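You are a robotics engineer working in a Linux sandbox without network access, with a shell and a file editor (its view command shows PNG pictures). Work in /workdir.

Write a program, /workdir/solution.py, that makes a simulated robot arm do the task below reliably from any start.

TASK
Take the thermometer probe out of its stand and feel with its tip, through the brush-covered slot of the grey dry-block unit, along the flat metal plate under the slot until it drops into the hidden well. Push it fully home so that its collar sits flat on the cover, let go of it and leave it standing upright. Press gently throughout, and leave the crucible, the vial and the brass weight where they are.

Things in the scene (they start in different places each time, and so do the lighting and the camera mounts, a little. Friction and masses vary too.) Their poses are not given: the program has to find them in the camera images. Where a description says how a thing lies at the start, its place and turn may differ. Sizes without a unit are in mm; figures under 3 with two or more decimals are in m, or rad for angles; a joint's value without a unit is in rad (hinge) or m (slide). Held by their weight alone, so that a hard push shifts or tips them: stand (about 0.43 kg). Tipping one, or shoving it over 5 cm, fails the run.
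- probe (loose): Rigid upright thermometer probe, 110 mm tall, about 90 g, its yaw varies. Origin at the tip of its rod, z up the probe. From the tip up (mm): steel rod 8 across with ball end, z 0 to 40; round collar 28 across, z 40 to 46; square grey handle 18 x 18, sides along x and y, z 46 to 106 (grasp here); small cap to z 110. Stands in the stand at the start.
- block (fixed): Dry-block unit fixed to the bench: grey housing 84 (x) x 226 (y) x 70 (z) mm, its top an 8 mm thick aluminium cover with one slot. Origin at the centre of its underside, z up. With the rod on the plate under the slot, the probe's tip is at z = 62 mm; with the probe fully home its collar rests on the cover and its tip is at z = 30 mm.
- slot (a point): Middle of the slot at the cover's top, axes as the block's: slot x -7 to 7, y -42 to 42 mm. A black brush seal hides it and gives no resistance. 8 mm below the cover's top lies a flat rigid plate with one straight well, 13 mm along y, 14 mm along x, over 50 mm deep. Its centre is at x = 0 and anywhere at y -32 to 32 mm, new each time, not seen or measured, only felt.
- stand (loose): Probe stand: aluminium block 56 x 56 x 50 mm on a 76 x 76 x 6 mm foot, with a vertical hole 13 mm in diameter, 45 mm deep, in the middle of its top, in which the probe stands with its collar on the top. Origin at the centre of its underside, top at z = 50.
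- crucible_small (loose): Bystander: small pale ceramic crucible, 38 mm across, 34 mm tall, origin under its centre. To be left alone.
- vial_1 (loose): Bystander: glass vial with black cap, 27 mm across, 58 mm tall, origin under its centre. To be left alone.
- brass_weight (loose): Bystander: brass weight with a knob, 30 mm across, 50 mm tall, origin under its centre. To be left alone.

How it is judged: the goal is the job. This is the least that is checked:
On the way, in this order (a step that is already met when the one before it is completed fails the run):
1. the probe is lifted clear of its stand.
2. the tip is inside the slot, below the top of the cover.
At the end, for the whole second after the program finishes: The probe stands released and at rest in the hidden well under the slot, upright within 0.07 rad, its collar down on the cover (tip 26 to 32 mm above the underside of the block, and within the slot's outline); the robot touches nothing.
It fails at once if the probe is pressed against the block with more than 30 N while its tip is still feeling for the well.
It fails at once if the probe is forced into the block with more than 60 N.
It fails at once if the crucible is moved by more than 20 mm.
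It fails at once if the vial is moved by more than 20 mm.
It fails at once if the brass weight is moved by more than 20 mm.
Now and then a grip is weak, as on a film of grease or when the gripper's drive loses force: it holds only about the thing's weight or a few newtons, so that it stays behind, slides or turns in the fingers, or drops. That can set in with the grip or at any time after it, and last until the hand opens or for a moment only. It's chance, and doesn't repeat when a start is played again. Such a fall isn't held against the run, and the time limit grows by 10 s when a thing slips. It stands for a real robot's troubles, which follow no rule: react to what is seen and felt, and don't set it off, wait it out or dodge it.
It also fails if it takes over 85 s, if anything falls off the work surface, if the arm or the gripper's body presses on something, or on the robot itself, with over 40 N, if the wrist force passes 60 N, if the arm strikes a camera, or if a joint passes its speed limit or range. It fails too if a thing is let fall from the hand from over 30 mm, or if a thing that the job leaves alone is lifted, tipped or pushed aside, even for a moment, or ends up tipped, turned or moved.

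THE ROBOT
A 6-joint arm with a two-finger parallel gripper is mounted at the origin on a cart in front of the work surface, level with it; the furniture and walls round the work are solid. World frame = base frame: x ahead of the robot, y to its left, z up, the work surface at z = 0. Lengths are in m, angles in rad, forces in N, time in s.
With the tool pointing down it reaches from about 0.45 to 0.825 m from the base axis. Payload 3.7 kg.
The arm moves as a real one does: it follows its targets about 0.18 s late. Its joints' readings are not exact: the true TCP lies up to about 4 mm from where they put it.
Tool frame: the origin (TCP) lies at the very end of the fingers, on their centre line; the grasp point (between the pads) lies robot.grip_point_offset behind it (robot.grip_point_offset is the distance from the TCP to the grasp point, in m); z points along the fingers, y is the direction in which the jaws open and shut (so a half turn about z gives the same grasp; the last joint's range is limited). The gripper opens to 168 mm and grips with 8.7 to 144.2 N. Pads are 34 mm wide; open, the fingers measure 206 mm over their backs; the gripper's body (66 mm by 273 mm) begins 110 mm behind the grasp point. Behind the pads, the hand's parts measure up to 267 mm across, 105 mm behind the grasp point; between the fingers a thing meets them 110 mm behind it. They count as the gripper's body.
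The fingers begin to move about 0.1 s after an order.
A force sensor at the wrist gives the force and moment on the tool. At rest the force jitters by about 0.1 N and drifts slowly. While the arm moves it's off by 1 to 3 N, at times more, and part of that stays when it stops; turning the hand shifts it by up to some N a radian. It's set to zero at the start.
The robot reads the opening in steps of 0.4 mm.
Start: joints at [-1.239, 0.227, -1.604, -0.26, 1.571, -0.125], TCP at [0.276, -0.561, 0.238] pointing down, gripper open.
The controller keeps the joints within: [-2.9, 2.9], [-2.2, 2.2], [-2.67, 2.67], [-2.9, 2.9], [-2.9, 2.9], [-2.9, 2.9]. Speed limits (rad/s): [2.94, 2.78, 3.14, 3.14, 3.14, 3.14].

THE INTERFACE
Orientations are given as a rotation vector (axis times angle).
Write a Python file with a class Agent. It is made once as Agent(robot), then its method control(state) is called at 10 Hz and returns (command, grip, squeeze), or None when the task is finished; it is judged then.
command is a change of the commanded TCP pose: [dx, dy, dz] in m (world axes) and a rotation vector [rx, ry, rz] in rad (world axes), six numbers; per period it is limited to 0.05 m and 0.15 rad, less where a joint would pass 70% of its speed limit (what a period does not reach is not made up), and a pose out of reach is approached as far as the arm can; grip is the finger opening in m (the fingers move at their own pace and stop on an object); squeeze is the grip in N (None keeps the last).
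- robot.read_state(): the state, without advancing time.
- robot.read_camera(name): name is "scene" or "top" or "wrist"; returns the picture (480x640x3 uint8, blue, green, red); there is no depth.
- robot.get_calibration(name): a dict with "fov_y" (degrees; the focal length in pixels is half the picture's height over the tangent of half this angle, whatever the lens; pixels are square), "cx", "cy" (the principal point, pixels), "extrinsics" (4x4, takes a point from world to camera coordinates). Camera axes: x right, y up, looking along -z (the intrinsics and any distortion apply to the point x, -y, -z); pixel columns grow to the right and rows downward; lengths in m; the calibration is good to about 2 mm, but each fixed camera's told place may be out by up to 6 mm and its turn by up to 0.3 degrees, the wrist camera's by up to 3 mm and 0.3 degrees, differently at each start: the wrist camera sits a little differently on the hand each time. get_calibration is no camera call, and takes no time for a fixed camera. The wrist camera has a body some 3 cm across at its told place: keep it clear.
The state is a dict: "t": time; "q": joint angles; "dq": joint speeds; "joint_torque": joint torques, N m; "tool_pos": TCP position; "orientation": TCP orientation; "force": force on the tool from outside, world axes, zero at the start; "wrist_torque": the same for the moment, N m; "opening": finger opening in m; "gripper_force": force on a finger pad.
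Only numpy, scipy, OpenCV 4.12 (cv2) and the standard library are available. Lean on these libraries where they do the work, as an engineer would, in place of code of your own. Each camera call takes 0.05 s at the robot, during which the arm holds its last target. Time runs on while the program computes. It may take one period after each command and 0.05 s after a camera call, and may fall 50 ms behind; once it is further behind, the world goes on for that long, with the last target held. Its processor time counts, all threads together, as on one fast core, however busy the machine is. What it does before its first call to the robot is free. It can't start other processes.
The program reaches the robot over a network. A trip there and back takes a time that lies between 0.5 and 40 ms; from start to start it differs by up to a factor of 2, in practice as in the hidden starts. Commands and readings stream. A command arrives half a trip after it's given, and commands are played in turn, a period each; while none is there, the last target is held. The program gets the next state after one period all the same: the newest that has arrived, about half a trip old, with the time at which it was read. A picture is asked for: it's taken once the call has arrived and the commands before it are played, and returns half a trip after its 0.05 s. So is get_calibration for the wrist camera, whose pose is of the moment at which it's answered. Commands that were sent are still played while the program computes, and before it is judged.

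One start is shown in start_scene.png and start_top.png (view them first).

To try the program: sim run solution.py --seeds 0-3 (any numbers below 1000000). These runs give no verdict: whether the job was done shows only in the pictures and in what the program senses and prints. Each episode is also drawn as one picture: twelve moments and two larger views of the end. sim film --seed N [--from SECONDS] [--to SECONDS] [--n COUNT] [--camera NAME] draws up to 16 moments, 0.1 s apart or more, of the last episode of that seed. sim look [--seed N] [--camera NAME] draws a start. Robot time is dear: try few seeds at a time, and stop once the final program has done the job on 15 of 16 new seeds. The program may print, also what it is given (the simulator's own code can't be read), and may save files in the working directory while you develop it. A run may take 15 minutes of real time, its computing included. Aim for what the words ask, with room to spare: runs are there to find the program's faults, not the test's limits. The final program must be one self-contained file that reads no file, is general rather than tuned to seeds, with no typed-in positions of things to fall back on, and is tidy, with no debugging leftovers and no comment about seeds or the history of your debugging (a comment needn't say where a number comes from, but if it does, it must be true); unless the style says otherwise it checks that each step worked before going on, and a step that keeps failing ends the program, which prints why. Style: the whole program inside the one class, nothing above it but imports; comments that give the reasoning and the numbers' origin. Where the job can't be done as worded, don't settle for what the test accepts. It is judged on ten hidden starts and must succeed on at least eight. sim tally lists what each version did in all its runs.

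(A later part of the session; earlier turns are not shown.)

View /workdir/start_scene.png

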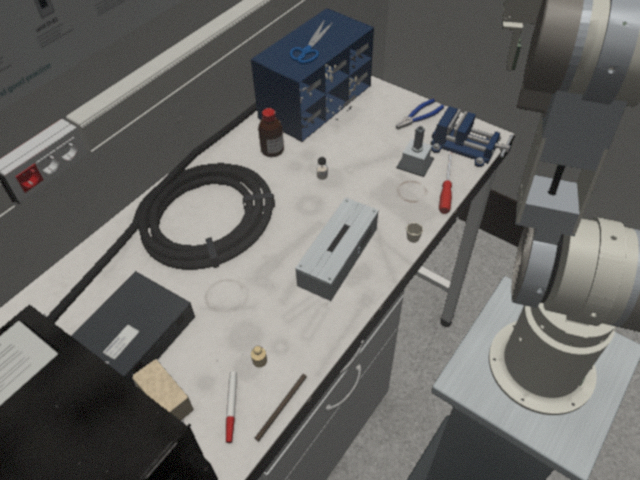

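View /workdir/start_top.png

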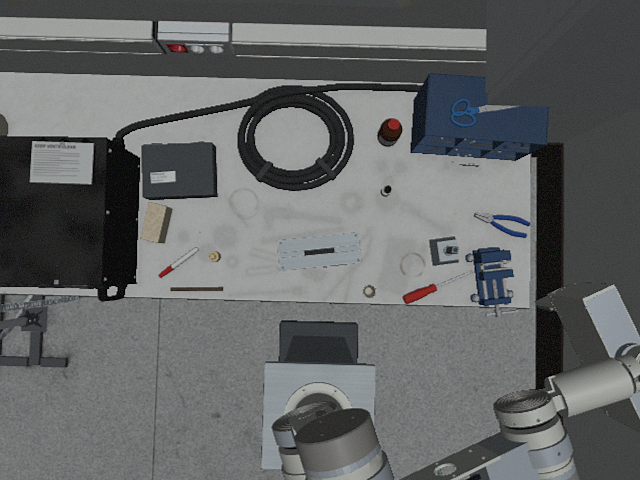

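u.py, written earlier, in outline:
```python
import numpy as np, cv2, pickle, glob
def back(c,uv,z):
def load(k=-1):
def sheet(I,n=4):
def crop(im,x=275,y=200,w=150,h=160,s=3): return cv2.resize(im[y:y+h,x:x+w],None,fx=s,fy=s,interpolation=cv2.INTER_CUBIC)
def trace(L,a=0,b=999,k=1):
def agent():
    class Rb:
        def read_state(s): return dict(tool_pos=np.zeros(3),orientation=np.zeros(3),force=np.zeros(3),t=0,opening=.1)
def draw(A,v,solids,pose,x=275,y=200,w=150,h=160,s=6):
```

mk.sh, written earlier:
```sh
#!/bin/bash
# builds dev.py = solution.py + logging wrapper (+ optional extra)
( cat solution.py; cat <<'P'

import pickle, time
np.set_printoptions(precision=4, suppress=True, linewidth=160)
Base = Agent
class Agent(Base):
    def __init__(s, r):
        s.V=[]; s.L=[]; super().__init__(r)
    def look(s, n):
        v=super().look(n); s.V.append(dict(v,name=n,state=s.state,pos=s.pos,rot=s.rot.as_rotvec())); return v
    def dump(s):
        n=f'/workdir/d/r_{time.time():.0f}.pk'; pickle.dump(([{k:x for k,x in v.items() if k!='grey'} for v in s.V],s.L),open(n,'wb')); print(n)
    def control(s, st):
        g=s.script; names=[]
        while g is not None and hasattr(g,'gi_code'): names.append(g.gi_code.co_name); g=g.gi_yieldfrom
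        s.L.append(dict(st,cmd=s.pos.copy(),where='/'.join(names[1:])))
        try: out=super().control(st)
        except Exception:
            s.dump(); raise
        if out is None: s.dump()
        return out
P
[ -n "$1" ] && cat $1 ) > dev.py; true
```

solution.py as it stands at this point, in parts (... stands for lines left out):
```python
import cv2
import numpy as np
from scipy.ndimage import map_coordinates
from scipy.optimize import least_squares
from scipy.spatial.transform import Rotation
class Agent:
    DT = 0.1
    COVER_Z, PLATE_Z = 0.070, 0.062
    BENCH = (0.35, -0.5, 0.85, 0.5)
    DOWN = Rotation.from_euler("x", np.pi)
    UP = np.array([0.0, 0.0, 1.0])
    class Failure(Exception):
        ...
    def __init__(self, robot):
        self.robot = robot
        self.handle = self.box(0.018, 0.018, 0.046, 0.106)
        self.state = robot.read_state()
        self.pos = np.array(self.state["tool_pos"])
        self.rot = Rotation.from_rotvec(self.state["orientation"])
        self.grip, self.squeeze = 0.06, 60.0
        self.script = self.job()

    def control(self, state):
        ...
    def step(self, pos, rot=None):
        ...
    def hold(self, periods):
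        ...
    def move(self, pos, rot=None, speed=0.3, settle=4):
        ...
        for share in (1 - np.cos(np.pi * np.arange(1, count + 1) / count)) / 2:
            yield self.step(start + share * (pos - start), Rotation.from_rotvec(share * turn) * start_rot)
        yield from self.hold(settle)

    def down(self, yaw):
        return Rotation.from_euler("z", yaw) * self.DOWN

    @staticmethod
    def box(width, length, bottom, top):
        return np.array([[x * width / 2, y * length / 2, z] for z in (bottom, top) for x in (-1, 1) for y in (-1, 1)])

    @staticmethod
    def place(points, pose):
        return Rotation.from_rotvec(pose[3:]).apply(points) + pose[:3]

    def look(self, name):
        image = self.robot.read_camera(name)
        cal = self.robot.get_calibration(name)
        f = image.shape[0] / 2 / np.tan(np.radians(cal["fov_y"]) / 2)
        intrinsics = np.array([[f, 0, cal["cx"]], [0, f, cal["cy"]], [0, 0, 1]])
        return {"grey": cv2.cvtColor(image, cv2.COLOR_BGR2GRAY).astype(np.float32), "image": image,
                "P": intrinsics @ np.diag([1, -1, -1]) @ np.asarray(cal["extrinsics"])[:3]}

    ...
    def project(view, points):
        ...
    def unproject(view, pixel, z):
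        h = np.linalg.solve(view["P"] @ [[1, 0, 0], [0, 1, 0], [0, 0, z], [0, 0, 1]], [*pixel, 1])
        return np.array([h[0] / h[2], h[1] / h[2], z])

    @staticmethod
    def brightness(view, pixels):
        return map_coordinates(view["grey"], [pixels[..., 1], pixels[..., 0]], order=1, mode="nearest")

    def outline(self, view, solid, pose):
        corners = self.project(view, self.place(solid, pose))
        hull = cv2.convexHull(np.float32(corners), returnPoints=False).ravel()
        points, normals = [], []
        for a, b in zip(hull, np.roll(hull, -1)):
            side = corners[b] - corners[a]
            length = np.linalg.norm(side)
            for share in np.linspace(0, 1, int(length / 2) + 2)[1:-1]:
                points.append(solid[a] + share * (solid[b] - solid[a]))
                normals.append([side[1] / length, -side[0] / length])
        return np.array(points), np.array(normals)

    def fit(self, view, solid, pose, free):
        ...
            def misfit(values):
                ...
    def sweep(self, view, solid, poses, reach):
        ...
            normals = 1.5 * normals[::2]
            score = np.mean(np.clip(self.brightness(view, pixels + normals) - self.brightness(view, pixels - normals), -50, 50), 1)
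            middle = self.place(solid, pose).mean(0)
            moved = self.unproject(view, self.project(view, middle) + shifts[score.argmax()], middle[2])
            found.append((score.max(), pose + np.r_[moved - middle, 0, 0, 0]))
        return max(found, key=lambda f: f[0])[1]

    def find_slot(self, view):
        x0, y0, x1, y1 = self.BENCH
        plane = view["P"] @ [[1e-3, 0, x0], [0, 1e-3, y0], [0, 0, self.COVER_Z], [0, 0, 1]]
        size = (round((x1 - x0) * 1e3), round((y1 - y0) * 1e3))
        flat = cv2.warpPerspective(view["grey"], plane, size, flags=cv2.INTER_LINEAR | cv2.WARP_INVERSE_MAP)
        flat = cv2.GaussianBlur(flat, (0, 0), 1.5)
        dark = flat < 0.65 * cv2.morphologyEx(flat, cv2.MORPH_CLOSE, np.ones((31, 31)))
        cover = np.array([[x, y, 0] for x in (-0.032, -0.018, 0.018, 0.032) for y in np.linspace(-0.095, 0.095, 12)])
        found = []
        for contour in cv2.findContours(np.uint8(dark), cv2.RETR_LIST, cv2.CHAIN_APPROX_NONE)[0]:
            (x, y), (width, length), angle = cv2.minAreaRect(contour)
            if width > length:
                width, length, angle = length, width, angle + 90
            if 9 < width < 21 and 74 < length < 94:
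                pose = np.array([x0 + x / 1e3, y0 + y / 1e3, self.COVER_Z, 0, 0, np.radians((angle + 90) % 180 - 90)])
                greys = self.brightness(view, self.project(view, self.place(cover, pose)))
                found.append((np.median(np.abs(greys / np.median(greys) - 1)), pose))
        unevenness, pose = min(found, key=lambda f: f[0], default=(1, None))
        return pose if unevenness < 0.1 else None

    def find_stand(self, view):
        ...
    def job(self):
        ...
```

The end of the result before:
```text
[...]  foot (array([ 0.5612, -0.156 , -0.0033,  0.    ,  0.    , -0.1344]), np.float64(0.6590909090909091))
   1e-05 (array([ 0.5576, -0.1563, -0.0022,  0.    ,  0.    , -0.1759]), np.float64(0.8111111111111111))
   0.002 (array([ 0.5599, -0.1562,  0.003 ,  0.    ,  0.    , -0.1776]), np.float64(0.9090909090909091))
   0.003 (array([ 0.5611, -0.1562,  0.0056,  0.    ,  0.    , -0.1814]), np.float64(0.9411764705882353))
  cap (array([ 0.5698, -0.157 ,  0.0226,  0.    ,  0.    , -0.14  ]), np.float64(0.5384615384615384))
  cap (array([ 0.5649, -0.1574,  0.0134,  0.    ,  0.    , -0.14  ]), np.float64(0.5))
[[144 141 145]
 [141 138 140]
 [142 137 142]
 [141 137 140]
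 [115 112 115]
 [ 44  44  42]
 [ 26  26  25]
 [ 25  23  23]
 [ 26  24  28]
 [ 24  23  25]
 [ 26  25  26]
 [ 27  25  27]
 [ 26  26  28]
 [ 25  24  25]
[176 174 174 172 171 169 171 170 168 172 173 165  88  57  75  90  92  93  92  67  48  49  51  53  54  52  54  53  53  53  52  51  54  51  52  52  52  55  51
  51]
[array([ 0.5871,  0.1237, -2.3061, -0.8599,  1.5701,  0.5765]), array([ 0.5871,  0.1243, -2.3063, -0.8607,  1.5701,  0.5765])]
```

```bash
cd /workdir; cat > edit1.py <<'E'
s=open('solution.py').read()
s=s.replace('''        self.handle = self.box(0.018, 0.018, 0.046, 0.106)
''','''        self.handle = np.vstack([self.box(0.018, 0.0144, 0.0478, 0.1042), self.box(0.0144, 0.018, 0.0478, 0.1042),
                                 self.box(0.0144, 0.0144, 0.046, 0.106)])
        self.cap = self.cylinder(0.012, 0.106, 0.110)
''')
s=s.replace('''    @staticmethod
    def place(''','''    @staticmethod
    def cylinder(diameter, bottom, top):
        angles = np.linspace(0, 2 * np.pi, 20, endpoint=False)
        return np.array([[diameter / 2 * np.cos(a), diameter / 2 * np.sin(a), z] for z in (bottom, top) for a in angles])

    @staticmethod
    def place(''')
a=s.index('    def outline('); b=s.index('    def find_slot(')
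s=s[:a]+'''    def outline(self, view, solids, pose):
        points, normals = [], []
        for solid in solids:
            corners = self.project(view, self.place(solid, pose))
            ring = cv2.convexHull(np.float32(corners), returnPoints=False).ravel()
            ring = np.r_[ring, ring[0]]
            sides = np.diff(corners[ring], axis=0)
            run = np.r_[0, np.cumsum(np.linalg.norm(sides, axis=1))]
            at = np.arange(1, run[-1], 2)
            side = np.searchsorted(run, at) - 1
            points.append(np.column_stack([np.interp(at, run, column) for column in solid[ring].T]))
            normals.append(sides[side, ::-1] * [1, -1] / np.diff(run)[side, None])
        points, normals = np.vstack(points), np.vstack(normals)
        return points, normals

    def contrast(self, view, pixels, normals):
        outside, inside = self.brightness(view, pixels + normals), self.brightness(view, pixels - normals)
        return (outside - inside) / (outside + inside + 10)

    def fit(self, view, solids, pose, free, stiffness=0, keep=None):
        start, pose = np.array(pose, float), np.array(pose, float)
        for reach in (2.5, 1.5, 1.5):
            points, normals = self.outline(view, solids, pose)
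            if keep:
                kept = keep(points, normals)
                points, normals = points[kept], normals[kept]
            pixels = self.project(view, self.place(points, pose))
            offsets = np.arange(-reach, reach + 0.01, 0.125)
            line, step = pixels[:, None] + offsets[:, None] * normals[:, None], 0.75 * normals[:, None]
            rise = self.brightness(view, line + step) ** 2.2 - self.brightness(view, line - step) ** 2.2
            edges = pixels + offsets[rise.argmax(1), None] * normals
            weight = np.clip(self.contrast(view, edges, 1.5 * normals) / 0.2, 0, 1)

            def gaps():
                return np.sum((self.project(view, self.place(points, pose)) - edges) * normals, 1)

            def misfit(values):
                pose[free] = values
                return np.r_[weight * gaps(), stiffness * (values - start[free])]

            pose[free] = least_squares(misfit, pose[free], loss="soft_l1", f_scale=0.4, x_scale="jac", max_nfev=8).x
        return pose, np.mean((np.abs(gaps()) < 1) & (weight > 0.4))

    def sweep(self, view, solids, poses, reach, keep=None):
        shifts = np.mgrid[-reach:reach + 1:1.5, -reach:reach + 1:1.5].reshape(2, -1).T
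        found = []
        for pose in poses:
            points, normals = self.outline(view, solids, pose)
            if keep:
                kept = keep(points, normals)
                points, normals = points[kept], normals[kept]
            pixels = self.project(view, self.place(points, pose)) + shifts[:, None]
            score = np.clip(self.contrast(view, pixels, 1.5 * normals), -0.3, 0.3).mean(1)
            middle = self.place(points, pose).mean(0)
            moved = self.unproject(view, self.project(view, middle) + shifts[score.argmax()], middle[2])
            found.append((score.max(), pose + np.r_[moved - middle, 0, 0, 0]))
        return max(found, key=lambda f: f[0])[1]

'''+s[b:]
a=s.index('    def job(')
s=s[:a]+'''    def hand_view(self):
        view = self.look("wrist")
        hand = np.eye(4)
        hand[:3, :3] = (Rotation.from_rotvec(self.state["orientation"]) * self.DOWN).as_matrix()
        hand[:3, 3] = self.state["tool_pos"]
        return dict(view, P=view["P"] @ hand)

    def inhand(self, ref=None):
        v = self.hand_view()
        S = [self.handle, self.cap]
        keep = lambda p, n: (p[:, 2] > .1061) | ((np.abs(n[:, 1]) > .9) & (np.abs(p[:, 1]) < .006))
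        if ref is None:
            p = self.sweep(v, S, [np.array([0, 0, -.052, 0, 0, 0])], 9, keep)
            p, q = self.fit(v, S, p, [0, 1, 2], 0, keep)
        else:
            p, q = self.fit(v, S, ref, [0, 2, 4], np.array([300, 100, 10]), keep)
        print('hand', self.state['t'], p, q, self.state['gripper_force'])
        return p

    def job(self):
        top = self.look("top")
        slot, stand = self.find_slot(top), self.find_stand(top)
        print(slot, stand)
        rot = self.down(slot[5])
        yield from self.move(np.r_[slot[:2], .16] + rot.apply([-.04, 0, 0]), rot, speed=.45, settle=0)
        yield from self.move(np.r_[self.pos[:2], .135])
        v = self.look("wrist")
        S = [self.box(.014, .084, 0, 0)]
        slot = self.sweep(v, S, [slot], 18)
        print(self.fit(v, S, slot, [0, 1, 2, 5]))
        slot, q = self.fit(v, S, slot, [0, 1, 5])
        print(slot, q)
        if q < .7: raise self.Failure('slot')
        yield from self.move(np.r_[stand[:2], .145] - [.06, 0, 0], self.down(0))
        v = self.look("wrist")
        p = self.sweep(v, [self.handle], [np.r_[stand[:2], .01, 0, 0, y] for y in np.arange(-.78, .78, .13)], 18)
        p, q = self.fit(v, [self.handle], p, [0, 1, 5])
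        print(p, q)
        rot = self.down(p[5])
        yield from self.move(np.r_[p[:2], .135] + rot.apply([-.04, 0, 0]), rot)
        v = self.look("wrist")
        p, q = self.fit(v, [self.handle], self.sweep(v, [self.handle], [p], 6), [0, 1, 5])
        print(p, q)
        if q < .5: raise self.Failure('probe')
        yield from self.move(np.r_[p[:2], .135], self.down(p[5]), settle=0)
        yield from self.move(np.r_[p[:2], .062], settle=2)
        self.grip = 0
        yield from self.hold(7)
        ref = self.inhand()
        yield from self.move(self.pos + .078 * self.UP, settle=3)
        self.inhand(ref)
        along = Rotation.from_rotvec(slot[3:]).apply([0, 1, 0])
        yield from self.move(slot[:3] + (-ref[1] - .030) * along + .07 * self.UP, self.down(slot[5]), settle=3)
        self.inhand(ref)
        yield from self.move(self.pos - .013 * self.UP, settle=6)
        f0 = self.state["force"].copy()
        while (self.state["force"] - f0)[2] < 1.5 and self.pos[2] > .107:
            yield self.step(self.pos - .0002 * self.UP)
        for i in range(110):
            f = self.state["force"] - f0
            if i > 8 and f[2] < 1: break
            yield self.step(self.pos + (.0006 * along if i > 8 else 0) + 1e-5 * (f[2] - 5) * self.UP)
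        yield from self.move(self.pos + .003 * along)
        self.inhand(ref)
        z = self.pos[2]
        while (self.state["force"] - f0)[2] < 3 and self.pos[2] > .072:
            yield self.step(self.pos - (.001 if z - .028 < self.pos[2] < z - .003 else .0002) * self.UP)
        yield from self.hold(5)
        self.inhand(ref)
        self.grip = .06
        yield from self.hold(6)
        yield from self.move(self.pos + .07 * self.UP)
        self.look("wrist")
'''
open('solution.py','w').write(s)
E
python3 edit1.py; ./mk.sh; sim run dev.py --seeds 2; python3 -c "
from u import *
V,L=load(); sheet([crop(v['image'],y=180,h=180) for v in V[1:]]); trace([l for l in L if l['force'][2]>.7 or l['where']=='hold'],10)"
```

View /workdir/m.png

```text
seed 2: ran (35.4 s, 0.08 s of it while the program computed)
  peaks (forces smoothed over 0.04 s; joint_speed as a share of its limit): {'wrist_N': 9.55, 'joint_speed': 0.34}
  printed:
    stand 0.7849841713905334
    [ 0.5392  0.1613  0.07    0.      0.     -0.2886] [ 0.5717 -0.1553  0.05  ]
    (array([ 0.5305,  0.1581,  0.0695,  0.    ,  0.    , -0.2862]), np.float64(1.0))
    [ 0.5306  0.1581  0.07    0.      0.     -0.286 ] 1.0
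    [ 0.5625 -0.156   0.01    0.      0.     -0.1841] 0.9285714285714286
    [ 0.5626 -0.1557  0.01    0.      0.     -0.192 ] 0.9833333333333333
    hand 9.2917 [-0.003  -0.0013 -0.0594  0.      0.      0.    ] 0.9375 59.99757707118988
    hand 10.475 [-0.0032 -0.0013 -0.0647  0.     -0.0085  0.    ] 0.9375 59.999629855155945
    hand 12.4583 [-0.0028 -0.0013 -0.0647  0.     -0.0108  0.    ] 0.9583333333333334 59.999438524246216
    hand 25.4417 [-0.0029 -0.0013 -0.0645  0.     -0.0088  0.    ] 0.9583333333333334 59.99972462654114
    hand 32.125 [-0.0029 -0.0013 -0.0644  0.     -0.0081  0.    ] 0.9583333333333334 60.0000661611557
    /workdir/d/r_1799222660.pk
seed 2 drawn, picture: /workdir/pics/film_4_2.png
1 run
18.54 [522.49 130.6  117.  ] [522.7  130.42 118.04] [-0.4  0.5  1. ] [-0.04  0.15  0.  ] 17.6 60 
18.64 [522.49 130.6  116.97] [522.79 130.43 117.96] [-0.6  0.6  2.4] [-0.04  0.24 -0.01] 17.6 60 
18.74 [522.49 130.6  116.95] [522.86 130.43 117.9 ] [-0.7  0.5  3.8] [-0.06  0.32 -0.  ] 17.6 60 
18.84 [522.49 130.6  116.95] [522.87 130.44 117.87] [-0.8  0.4  4.5] [-0.08  0.35  0.01] 17.6 60 
18.94 [522.49 130.6  116.95] [522.87 130.44 117.84] [-0.9  0.5  5.3] [-0.07  0.35 -0.  ] 17.6 60 
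19.04 [522.49 130.6  116.96] [522.86 130.43 117.82] [-0.9  0.3  5.7] [-0.08  0.34 -0.01] 17.6 60 
19.14 [522.49 130.6  116.98] [522.87 130.44 117.83] [-1.1  0.4  5.6] [-0.07  0.34  0.  ] 17.6 60 
19.24 [522.49 130.6  117.  ] [522.86 130.43 117.82] [-1.   0.3  5.8] [-0.07  0.35  0.01] 17.6 60 
19.34 [522.49 130.6  117.01] [522.86 130.44 117.82] [-0.9  0.4  5.6] [-0.08  0.34 -0.01] 17.6 60 
19.44 [522.49 130.6  117.03] [522.86 130.44 117.83] [-0.8  0.3  5.5] [-0.07  0.34 -0.  ] 17.6 60 
19.54 [522.66 131.17 117.04] [522.86 130.43 117.82] [-0.9  0.6  5.6] [-0.07  0.34 -0.01] 17.6 60 
19.64 [522.83 131.75 117.06] [522.83 130.56 117.78] [-0.8 -1.1  7.3] [-0.57  0.26 -0.  ] 17.6 60 
19.74 [523.   132.32 117.09] [522.82 130.79 117.7 ] [-0.5 -1.8  9.7] [-0.75  0.13 -0.01] 17.6 60 
19.84 [523.17 132.9  117.15] [522.96 131.27 117.71] [-0.8 -2.1  9.1] [-0.77  0.23 -0.01] 17.6 60 
19.94 [523.34 133.47 117.2 ] [523.15 131.86 117.73] [-0.4 -1.2  8. ] [-0.68  0.23 -0.01] 17.6 60 
20.04 [523.51 134.05 117.24] [523.34 132.45 117.75] [-0.6 -1.4  7.1] [-0.62  0.2  -0.  ] 17.6 60 
20.14 [523.68 134.62 117.27] [523.53 133.04 117.78] [-0.4 -1.4  6.6] [-0.6   0.18 -0.01] 17.6 60 
20.24 [523.85 135.2  117.29] [523.68 133.62 117.79] [-0.4 -1.4  6. ] [-0.55  0.12 -0.01] 17.6 60 
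20.34 [524.02 135.78 117.31] [523.83 134.2  117.79] [-0.4 -1.7  6.1] [-0.53  0.12  0.  ] 17.6 60 
20.44 [524.19 136.35 117.33] [523.97 134.77 117.79] [-0.4 -1.3  6.3] [-0.56  0.13 -0.01] 17.6 60 
20.54 [524.36 136.93 117.35] [524.13 135.35 117.8 ] [-0.1 -1.5  5.6] [-0.51  0.12 -0.01] 17.6 60 
20.64 [524.53 137.5  117.37] [524.28 135.93 117.8 ] [-0.3 -1.2  5.9] [-0.55  0.14 -0.02] 17.6 60 
20.74 [524.69 138.08 117.39] [524.43 136.5  117.8 ] [-0.5 -1.2  6. ] [-0.5   0.13 -0.01] 17.6 60 
20.84 [524.86 138.65 117.41] [524.59 137.08 117.81] [-0.6 -1.7  5.8] [-0.54  0.15 -0.02] 17.6 60 
20.94 [525.03 139.23 117.42] [524.75 137.65 117.81] [-0.6 -1.4  5.7] [-0.51  0.13 -0.  ] 17.6 60 
21.04 [525.2  139.81 117.44] [524.9  138.23 117.81] [-0.4 -0.5  5.8] [-0.5   0.13 -0.01] 17.6 60 
21.14 [525.37 140.38 117.46] [525.06 138.81 117.82] [-0.3 -1.   5.4] [-0.49  0.11 -0.  ] 17.6 60 
21.24 [525.54 140.96 117.47] [525.22 139.38 117.82] [-0.7 -0.8  5.4] [-0.49  0.12 -0.01] 17.6 60 
21.34 [525.71 141.53 117.48] [525.37 139.96 117.82] [-0.4 -1.1  5.4] [-0.5   0.12 -0.01] 17.6 60 
21.44 [525.88 142.11 117.5 ] [525.53 140.54 117.82] [-0.3 -1.4  5. ] [-0.49  0.13 -0.  ] 17.6 60 
21.54 [526.05 142.68 117.51] [525.69 141.11 117.83] [-0.3 -1.1  5.2] [-0.49  0.15 -0.02] 17.6 60 
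21.64 [526.22 143.26 117.52] [525.85 141.68 117.83] [-0.3 -1.4  5.3] [-0.48  0.13 -0.  ] 17.6 60 
21.74 [526.39 143.83 117.53] [526.02 142.26 117.83] [-0.4 -1.3  5.4] [-0.48  0.12 -0.  ] 17.6 60 
21.84 [526.56 144.41 117.54] [526.18 142.84 117.83] [ 0.1 -1.7  5. ] [-0.46  0.13 -0.  ] 17.6 60 
21.94 [526.73 144.99 117.55] [526.33 143.42 117.83] [-0.1 -1.9  5.2] [-0.43  0.13  0.  ] 17.6 60 
22.04 [526.9  145.56 117.56] [526.5  143.99 117.84] [-0.2 -1.6  4.8] [-0.43  0.13 -0.01] 17.6 60 
22.14 [527.06 146.14 117.57] [526.66 144.57 117.84] [-0.3 -1.2  5.2] [-0.46  0.13  0.  ] 17.6 60 
22.24 [527.23 146.71 117.58] [526.82 145.14 117.84] [ 0.  -1.3  4.9] [-0.47  0.13 -0.  ] 17.6 60 
22.34 [527.4  147.29 117.59] [526.97 145.73 117.85] [ 0.1 -1.1  4.7] [-0.42  0.09 -0.01] 17.6 60 
22.44 [527.57 147.86 117.6 ] [527.14 146.36 117.87] [-0.5 -1.7  3.8] [-0.39  0.1   0.01] 17.6 60 
22.54 [527.74 148.44 117.6 ] [527.33 146.99 117.9 ] [-0.4 -1.5  3.4] [-0.35  0.12 -0.  ] 17.6 60 
22.64 [527.91 149.02 117.59] [527.51 147.63 117.91] [-0.2 -1.3  3.2] [-0.31  0.07  0.  ] 17.6 60 
22.74 [528.08 149.59 117.58] [527.68 148.29 117.93] [-0.3 -1.2  3. ] [-0.29  0.08 -0.  ] 17.6 60 
22.84 [528.25 150.17 117.57] [527.86 148.91 117.95] [-0.3 -0.6  2.4] [-0.26  0.09 -0.  ] 17.6 60 
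22.94 [528.42 150.74 117.55] [528.04 149.51 117.96] [-0.2 -0.6  2.3] [-0.24  0.09 -0.  ] 17.6 60 
23.04 [528.59 151.32 117.53] [528.23 150.09 117.96] [-0.4 -0.4  2.1] [-0.23  0.09 -0.  ] 17.6 60 
23.14 [528.76 151.89 117.51] [528.42 150.67 117.97] [-0.4 -0.7  2.5] [-0.2   0.08 -0.  ] 17.6 60 
23.24 [528.93 152.47 117.5 ] [528.61 151.25 117.98] [-0.4 -0.5  1.9] [-0.21  0.08 -0.01] 17.6 60 
23.34 [529.1  153.04 117.48] [528.8  151.82 117.98] [-0.3 -0.3  2. ] [-0.2   0.08 -0.  ] 17.6 60 
23.44 [529.27 153.62 117.46] [528.98 152.4  117.98] [-0.5 -0.6  2.2] [-0.2   0.08 -0.  ] 17.6 60 
23.54 [529.43 154.2  117.44] [529.17 152.97 117.98] [-0.4 -0.5  2.1] [-0.21  0.08 -0.01] 17.6 60 
23.64 [529.6  154.77 117.42] [529.35 153.55 117.97] [-0.3 -0.4  1.9] [-0.21  0.08 -0.01] 17.6 60 
23.74 [529.77 155.35 117.4 ] [529.54 154.12 117.97] [-0.3 -0.4  2.2] [-0.22  0.08 -0.01] 17.6 60 
23.84 [529.94 155.92 117.38] [529.72 154.7  117.96] [-0.4 -1.   2.7] [-0.25  0.08 -0.02] 17.6 60 
23.94 [530.11 156.5  117.36] [529.9  155.27 117.95] [-0.3 -0.9  2.6] [-0.25  0.08  0.  ] 17.6 60 
24.04 [530.28 157.07 117.35] [530.08 155.85 117.95] [-0.3 -0.6  2.5] [-0.27  0.09 -0.01] 17.6 60 
24.14 [530.45 157.65 117.33] [530.25 156.43 117.94] [ 0.2 -0.3  3.1] [-0.28  0.09  0.01] 17.6 60 
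24.24 [530.62 158.23 117.32] [530.43 157.   117.93] [ 0.1 -0.4  3.2] [-0.29  0.11 -0.  ] 17.6 60 
24.34 [530.79 158.8  117.32] [530.59 157.58 117.91] [-0.3 -0.8  3. ] [-0.25  0.08  0.  ] 17.6 60 
24.44 [530.96 159.38 117.3 ] [530.74 158.17 117.87] [ 0.2 -0.4  2.3] [-0.15  0.03 -0.  ] 17.6 60 
24.54 [531.13 159.95 117.29] [530.85 158.76 117.8 ] [ 0.2 -0.3  2.6] [-0.06 -0.01  0.01] 17.6 60 
24.64 [531.3  160.53 117.27] [530.94 159.35 117.72] [ 0.5 -0.2  1.3] [ 0.05 -0.05  0.  ] 17.6 60 
31.52 [532.31 163.98  85.25] [532.57 163.86  86.35] [-0.1  0.4  1.2] [-0.02  0.19  0.01] 17.6 60 
31.62 [532.31 163.98  85.05] [532.74 163.89  86.33] [-0.5  0.2  3.1] [-0.03  0.29  0.  ] 17.6 60 
31.73 [532.31 163.98  85.05] [532.89 163.91  86.31] [-1.3  0.3  6.6] [-0.07  0.45 -0.01] 17.6 60 hold
31.82 [532.31 163.98  85.05] [532.99 163.93  86.31] [-1.2  0.2  6.7] [-0.07  0.5   0.  ] 17.6 60 hold
31.93 [532.31 163.98  85.05] [533.02 163.94  86.31] [-1.1  0.5  6.7] [-0.07  0.47 -0.  ] 17.6 60 hold
32.02 [532.31 163.98  85.05] [533.03 163.94  86.31] [-1.4  0.4  6.7] [-0.08  0.51  0.01] 17.6 60 hold
32.12 [532.31 163.98  85.05] [533.03 163.94  86.31] [-1.4  0.1  6.8] [-0.08  0.54 -0.01] 17.6 60 hold
32.31 [532.31 163.98  85.05] [533.03 163.94  86.31] [-1.5  0.3  6.9] [-0.07  0.54 -0.01] 17.6 60 hold
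32.41 [532.31 163.98  85.05] [532.66 163.84  85.88] [-0.5  0.2 -0.3] [-0.01  0.04  0.01] 25.1 0 hold
32.51 [532.31 163.98  85.05] [532.38 163.77  85.48] [-0.7  0.1  0. ] [-0.01  0.01 -0.  ] 39.6 0 hold
32.61 [532.31 163.98  85.05] [532.37 163.76  85.44] [-0.6  0.3  0.2] [-0.02  0.01 -0.  ] 54.6 0 hold
32.71 [532.31 163.98  85.05] [532.36 163.76  85.44] [-0.6  0.2  0.2] [-0.01  0.01  0.  ] 59.5 0 hold
32.81 [532.31 163.98  85.05] [532.34 163.75  85.42] [-0.5  0.3 -0.1] [-0.01  0.01 -0.01] 59.8 0 hold
33.51 [532.31 163.98 152.38] [532.9  163.84 136.1 ] [0.2 0.1 1.3] [-0.01  0.01  0.  ] 59.8 0 move
33.61 [532.31 163.98 155.05] [533.2  163.89 146.7 ] [0.3 0.2 1. ] [0.   0.03 0.  ] 59.8 0 move
33.71 [532.31 163.98 155.05] [533.26 163.9  153.09] [-0.  -0.3  1.6] [ 0.    0.02 -0.  ] 59.8 0 move/hold
```

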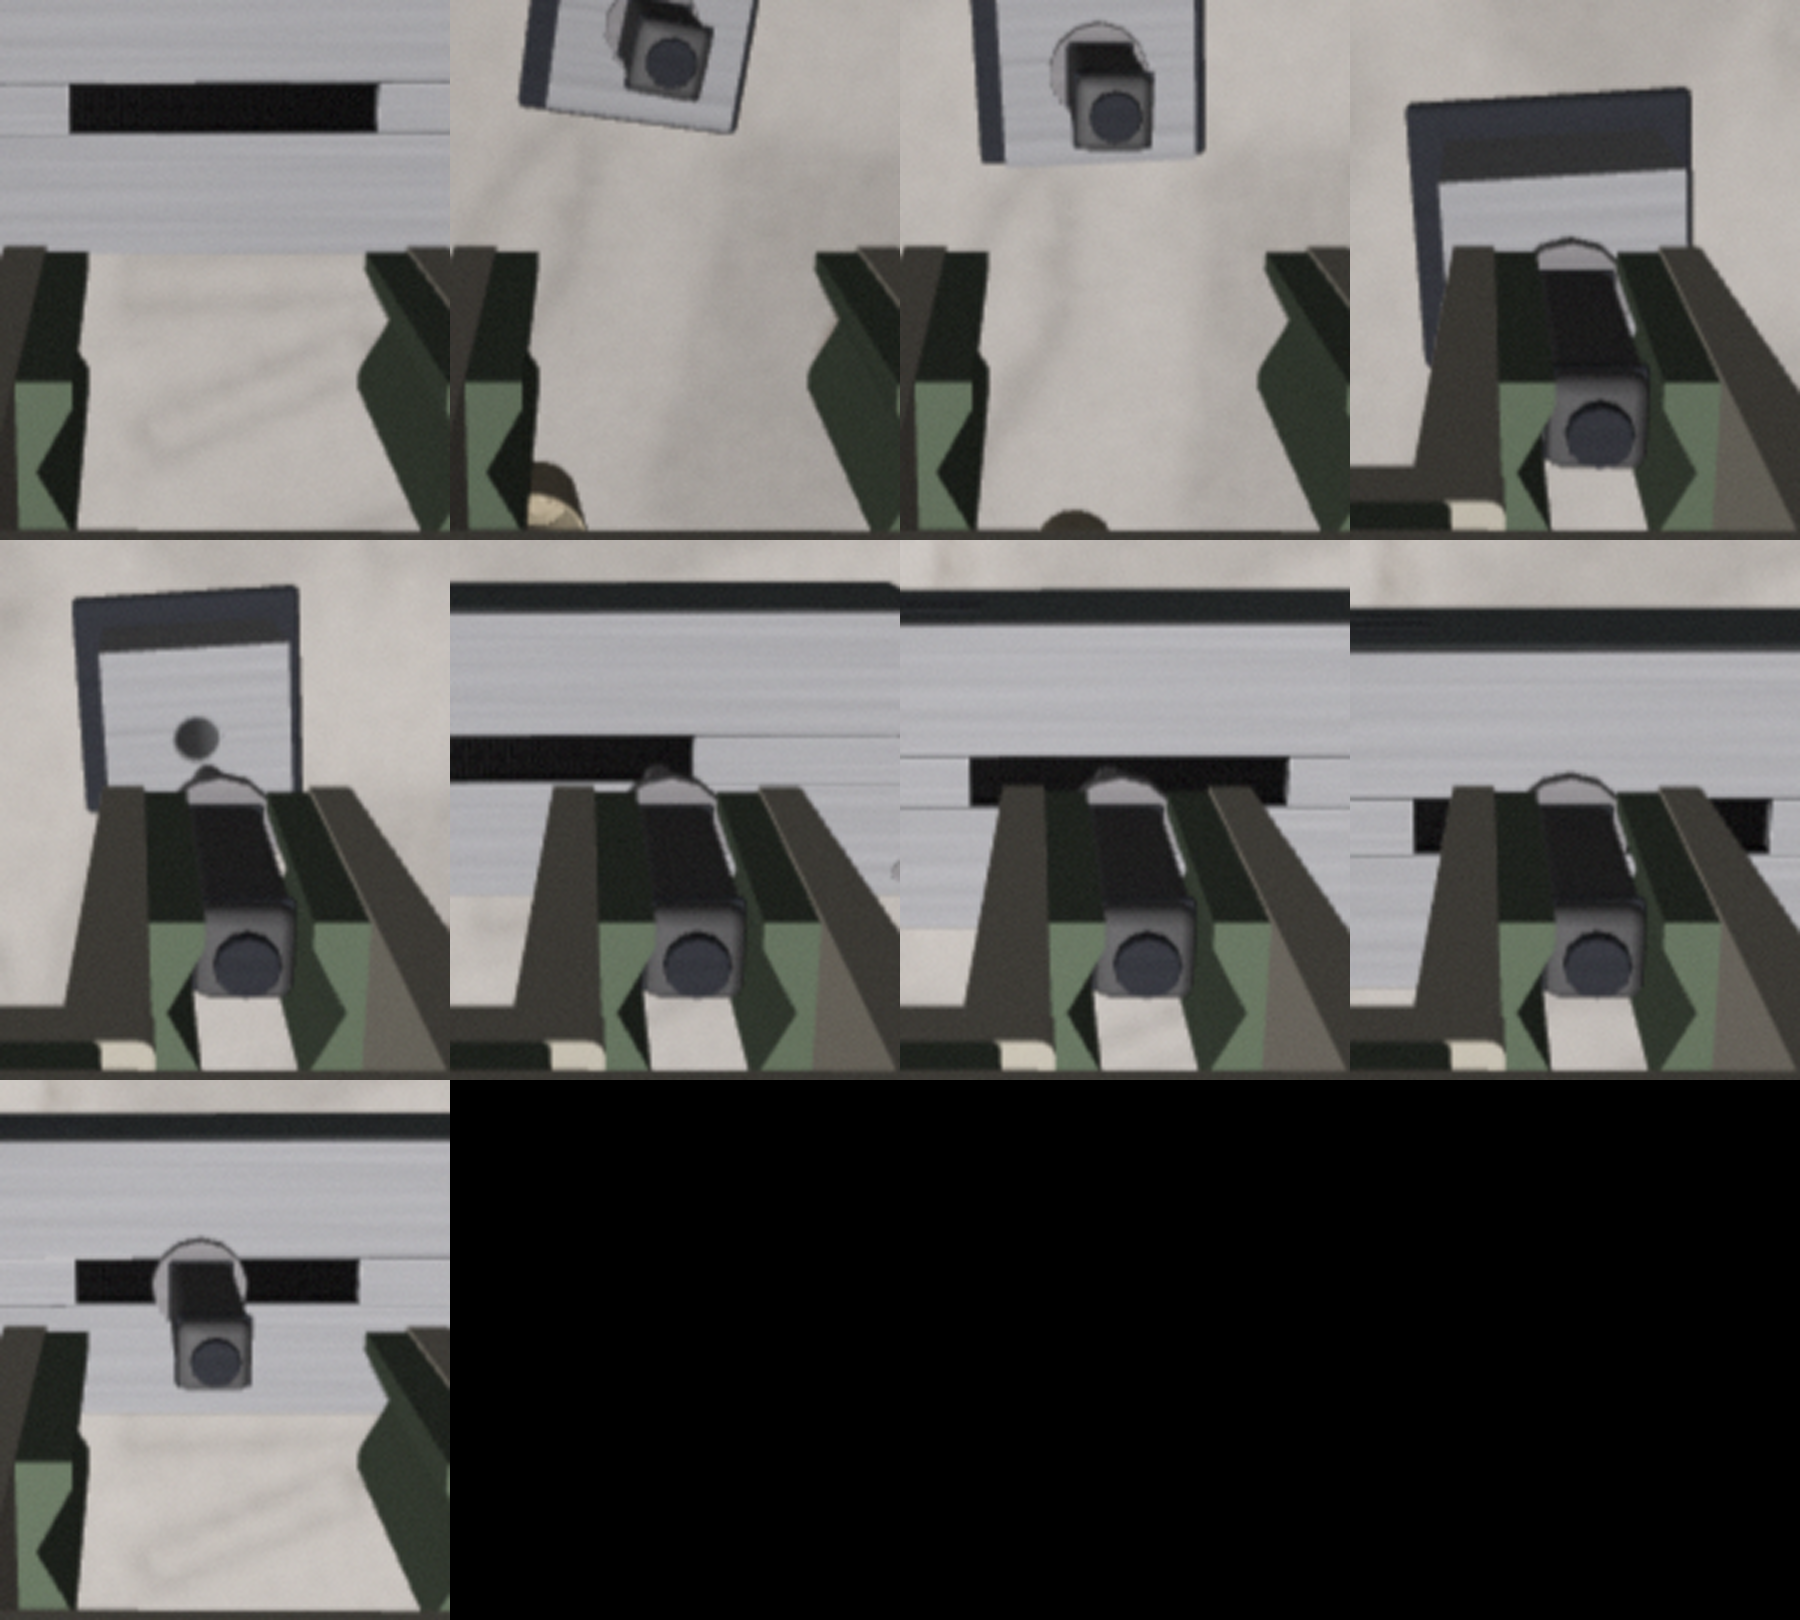

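```bash
cd /workdir; python3 -c "
from u import *
V,L=load(); trace(L,7.8,10.6); trace(L,24.5,26.2);trace(L,31,31.6)
from scipy.spatial.transform import Rotation
A=agent()
keep = lambda p, n: (p[:, 2] > .1061) | ((np.abs(n[:, 1]) > .9) & (np.abs(p[:, 1]) < .006))
S=[A.handle,A.cap];I=[]
for i in (4,5,6,8):
  v=V[i];H=np.eye(4);H[:3,:3]=(Rotation.from_rotvec(v['state']['orientation'])*A.DOWN).as_matrix();H[:3,3]=v['state']['tool_pos'];v['P']=v['P']@H
  p=A.sweep(v,S,[np.array([0,0,-.056,0,0,0])],9,keep)
  for f in ([0,1],[0,1,2]): r=A.fit(v,S,p,f,0,keep);print(i,r)
  I.append(draw(A,v,S,r[0],305,250,90,90,9))
sheet(I,2)
"
```

View /workdir/m.png

```text
7.89 [ 562.56 -155.69  112.47] [ 563.28 -156.22  131.26] [ 0.  -0.6  2. ] [-0.02 -0.02 -0.  ] 59.8 0 move
7.99 [ 562.56 -155.69   98.5 ] [ 563.86 -156.47  123.3 ] [-0.7  1.   1.7] [ 0.    0.01 -0.  ] 59.8 0 move
8.09 [ 562.56 -155.69   84.53] [ 563.37 -156.26  110.68] [-0.4  0.6  1.9] [0.   0.03 0.01] 59.8 0 move
8.19 [ 562.56 -155.69   72.69] [ 563.06 -156.13   96.86] [ 0.8 -0.2  0.4] [0.   0.01 0.  ] 59.8 0 move
8.29 [ 562.56 -155.69   64.78] [ 562.63 -155.94   83.45] [-0.6  0.8 -0.7] [-0.01  0.   -0.  ] 59.8 0 move
8.39 [ 562.56 -155.69   62.  ] [ 562.09 -155.71   72.27] [ 0.8  0.3 -1.6] [-0.    0.01  0.01] 59.8 0 move
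8.49 [ 562.56 -155.69   62.  ] [ 561.78 -155.58   65.34] [ 0.5 -0.6 -1.5] [0.02 0.03 0.  ] 59.8 0 move/hold
8.59 [ 562.56 -155.69   62.  ] [ 562.2  -155.76   63.27] [ 0.1  0.1 -1.3] [ 0.01  0.01 -0.01] 59.8 0 move/hold
8.69 [ 562.56 -155.69   62.  ] [ 562.96 -156.06   63.64] [ 0.  -0.1 -0.1] [-0.    0.01 -0.  ] 59.8 0 hold
8.79 [ 562.56 -155.69   62.  ] [ 563.2  -156.09   63.81] [0.1 0.1 0. ] [ 0.    0.02 -0.  ] 52.7 0 hold
8.89 [ 562.56 -155.69   62.  ] [ 563.1  -156.02   63.55] [ 0.1  0.3 -0.1] [0.01 0.01 0.01] 38.1 0 hold
8.99 [ 562.56 -155.69   62.  ] [ 562.9  -155.94   63.11] [-0.   0.3 -0. ] [-0.    0.01  0.01] 22.4 0 hold
9.09 [ 562.56 -155.69   62.  ] [ 562.93 -155.96   62.99] [-0.6  0.3  3.1] [0.1  0.21 0.  ] 17.6 60 hold
9.19 [ 562.56 -155.69   62.  ] [ 562.96 -155.97   62.98] [-0.7  0.6  4. ] [0.13 0.25 0.01] 17.6 60 hold
9.29 [ 562.56 -155.69   62.  ] [ 562.99 -155.98   62.98] [-1.   0.6  5. ] [ 0.17  0.33 -0.  ] 17.6 60 hold
9.47 [ 562.56 -155.69   64.97] [ 563.01 -155.99   62.97] [-1.1  0.7  5.8] [0.18 0.35 0.01] 17.6 60 move
9.57 [ 562.56 -155.69   73.42] [ 562.31 -155.69   63.  ] [ 1.1 -0.6  1.2] [-0.07 -0.22  0.  ] 17.6 60 move
9.68 [ 562.56 -155.69   86.08] [ 560.45 -154.89   65.61] [ 0.3  0.5 -3.3] [-0.02 -0.12  0.  ] 17.6 60 move
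9.78 [ 562.56 -155.69  101.  ] [ 561.13 -155.18   75.51] [-0.1 -0.6 -2.6] [-0.   -0.01  0.01] 17.6 60 move
9.88 [ 562.56 -155.69  115.92] [ 562.11 -155.61   89.32] [-0.3  0.7 -2.3] [ 0.01 -0.01  0.  ] 17.6 60 move
9.97 [ 562.56 -155.69  128.58] [ 562.62 -155.83  104.16] [ 0.5 -0.7 -0.3] [0.01 0.01 0.02] 17.6 60 move
10.07 [ 562.56 -155.69  137.03] [ 563.05 -156.    118.5 ] [ 0.1 -0.3 -0.5] [ 0.    0.02 -0.01] 17.6 60 move
10.18 [ 562.56 -155.69  140.  ] [ 563.38 -156.15  130.33] [ 0.   0.2 -0. ] [0.   0.03 0.  ] 18.0 16 move
10.28 [ 562.56 -155.69  140.  ] [ 563.49 -156.2   137.61] [ 0.2  0.  -0.1] [0.01 0.01 0.  ] 18.0 11 move/hold
10.38 [ 562.56 -155.69  140.  ] [ 562.97 -155.98  139.63] [-0.2  0.2 -0.7] [ 0.02  0.01 -0.02] 17.6 60 move/hold
10.47 [ 562.56 -155.69  140.  ] [ 562.31 -155.7   139.32] [-0.2  0.1 -2. ] [ 0.01  0.02 -0.01] 17.6 60 move/hold
24.54 [531.13 159.95 117.29] [530.85 158.76 117.8 ] [ 0.2 -0.3  2.6] [-0.06 -0.01  0.01] 17.6 60 
24.64 [531.3  160.53 117.27] [530.94 159.35 117.72] [ 0.5 -0.2  1.3] [ 0.05 -0.05  0.  ] 17.6 60 
24.74 [531.47 161.1  117.25] [530.98 159.96 117.56] [ 0.1  0.2 -0. ] [ 0.09 -0.03  0.  ] 17.6 60 
24.84 [531.68 161.82 117.25] [531.07 160.51 117.45] [-0.2  0.3 -0.8] [0.03 0.01 0.  ] 17.6 60 move
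24.94 [532.1  163.26 117.25] [531.27 161.13 117.44] [ 0.2  0.1 -1.4] [-0.01  0.03  0.01] 17.6 60 move
25.04 [532.31 163.98 117.25] [531.7  162.09 117.59] [-0.2  0.4 -1.5] [-0.    0.02 -0.01] 17.6 60 move
25.14 [532.31 163.98 117.25] [532.05 163.14 117.64] [ 0.4  0.7 -1.4] [ 0.02  0.02 -0.  ] 17.6 60 move/hold
25.24 [532.31 163.98 117.25] [532.17 163.71 117.6 ] [ 0.4  0.3 -1.6] [0.01 0.02 0.  ] 17.6 60 move/hold
25.34 [532.31 163.98 117.25] [532.25 163.83 117.66] [ 0.1 -0.  -1.8] [ 0.01  0.01 -0.  ] 17.6 60 move/hold
25.44 [532.31 163.98 117.25] [532.31 163.84 117.72] [-0.   0.3 -1.6] [-0.    0.03  0.01] 17.6 60 move/hold
25.62 [532.31 163.98 117.05] [532.35 163.85 117.75] [-0.1  0.2 -1.6] [0.01 0.01 0.  ] 17.6 60 
25.73 [532.31 163.98 116.85] [532.34 163.84 117.72] [-0.1  0.2 -1.5] [-0.    0.02 -0.  ] 17.6 60 
25.82 [532.31 163.98 116.65] [532.26 163.84 117.52] [-0.1  0.2 -1.3] [-0.    0.03 -0.01] 17.6 60 
25.93 [532.31 163.98 116.45] [532.29 163.84 117.33] [ 0.4  0.1 -1.2] [ 0.    0.03 -0.  ] 17.6 60 
26.02 [532.31 163.98 116.25] [532.55 163.88 117.33] [ 0.3  0.2 -1.1] [-0.    0.02  0.01] 17.6 60 
26.12 [532.31 163.98 116.05] [532.76 163.86 117.31] [ 0.2 -0.1 -1.3] [-0.01  0.03 -0.  ] 17.6 60 
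31.02 [532.31 163.98  86.25] [532.36 163.83  87.13] [-0.1 -0.2 -1.2] [-0.01  0.02 -0.  ] 17.6 60 
31.12 [532.31 163.98  86.05] [532.36 163.83  86.93] [-0.  -0.1 -1.3] [-0.01  0.02  0.01] 17.6 60 
31.23 [532.31 163.98  85.85] [532.36 163.83  86.73] [ 0.2 -0.1 -1.3] [0.   0.02 0.  ] 17.6 60 
31.32 [532.31 163.98  85.65] [532.36 163.83  86.53] [ 0.3 -0.  -1.1] [ 0.    0.02 -0.  ] 17.6 60 
31.43 [532.31 163.98  85.45] [532.38 163.83  86.35] [-0.1  0.1  0.4] [-0.05  0.12  0.01] 17.6 60 
31.52 [532.31 163.98  85.25] [532.57 163.86  86.35] [-0.1  0.4  1.2] [-0.02  0.19  0.01] 17.6 60 
4 (array([-0.0013, -0.0009, -0.056 ,  0.    ,  0.    ,  0.    ]), np.float64(0.92))
4 (array([-0.003 , -0.0013, -0.0594,  0.    ,  0.    ,  0.    ]), np.float64(0.9375))
5 (array([ 0.0006, -0.0003, -0.056 ,  0.    ,  0.    ,  0.    ]), np.float64(0.6470588235294118))
5 (array([-0.003 , -0.0011, -0.0629,  0.    ,  0.    ,  0.    ]), np.float64(0.9387755102040817))
6 (array([ 0.0007, -0.0002, -0.056 ,  0.    ,  0.    ,  0.    ]), np.float64(0.6470588235294118))
6 (array([-0.0027, -0.0011, -0.0626,  0.    ,  0.    ,  0.    ]), np.float64(0.9387755102040817))
8 (array([ 0.0007, -0.0003, -0.056 ,  0.    ,  0.    ,  0.    ]), np.float64(0.6470588235294118))
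8 (array([-0.0028, -0.0011, -0.0627,  0.    ,  0.    ,  0.    ]), np.float64(0.9591836734693877))
```

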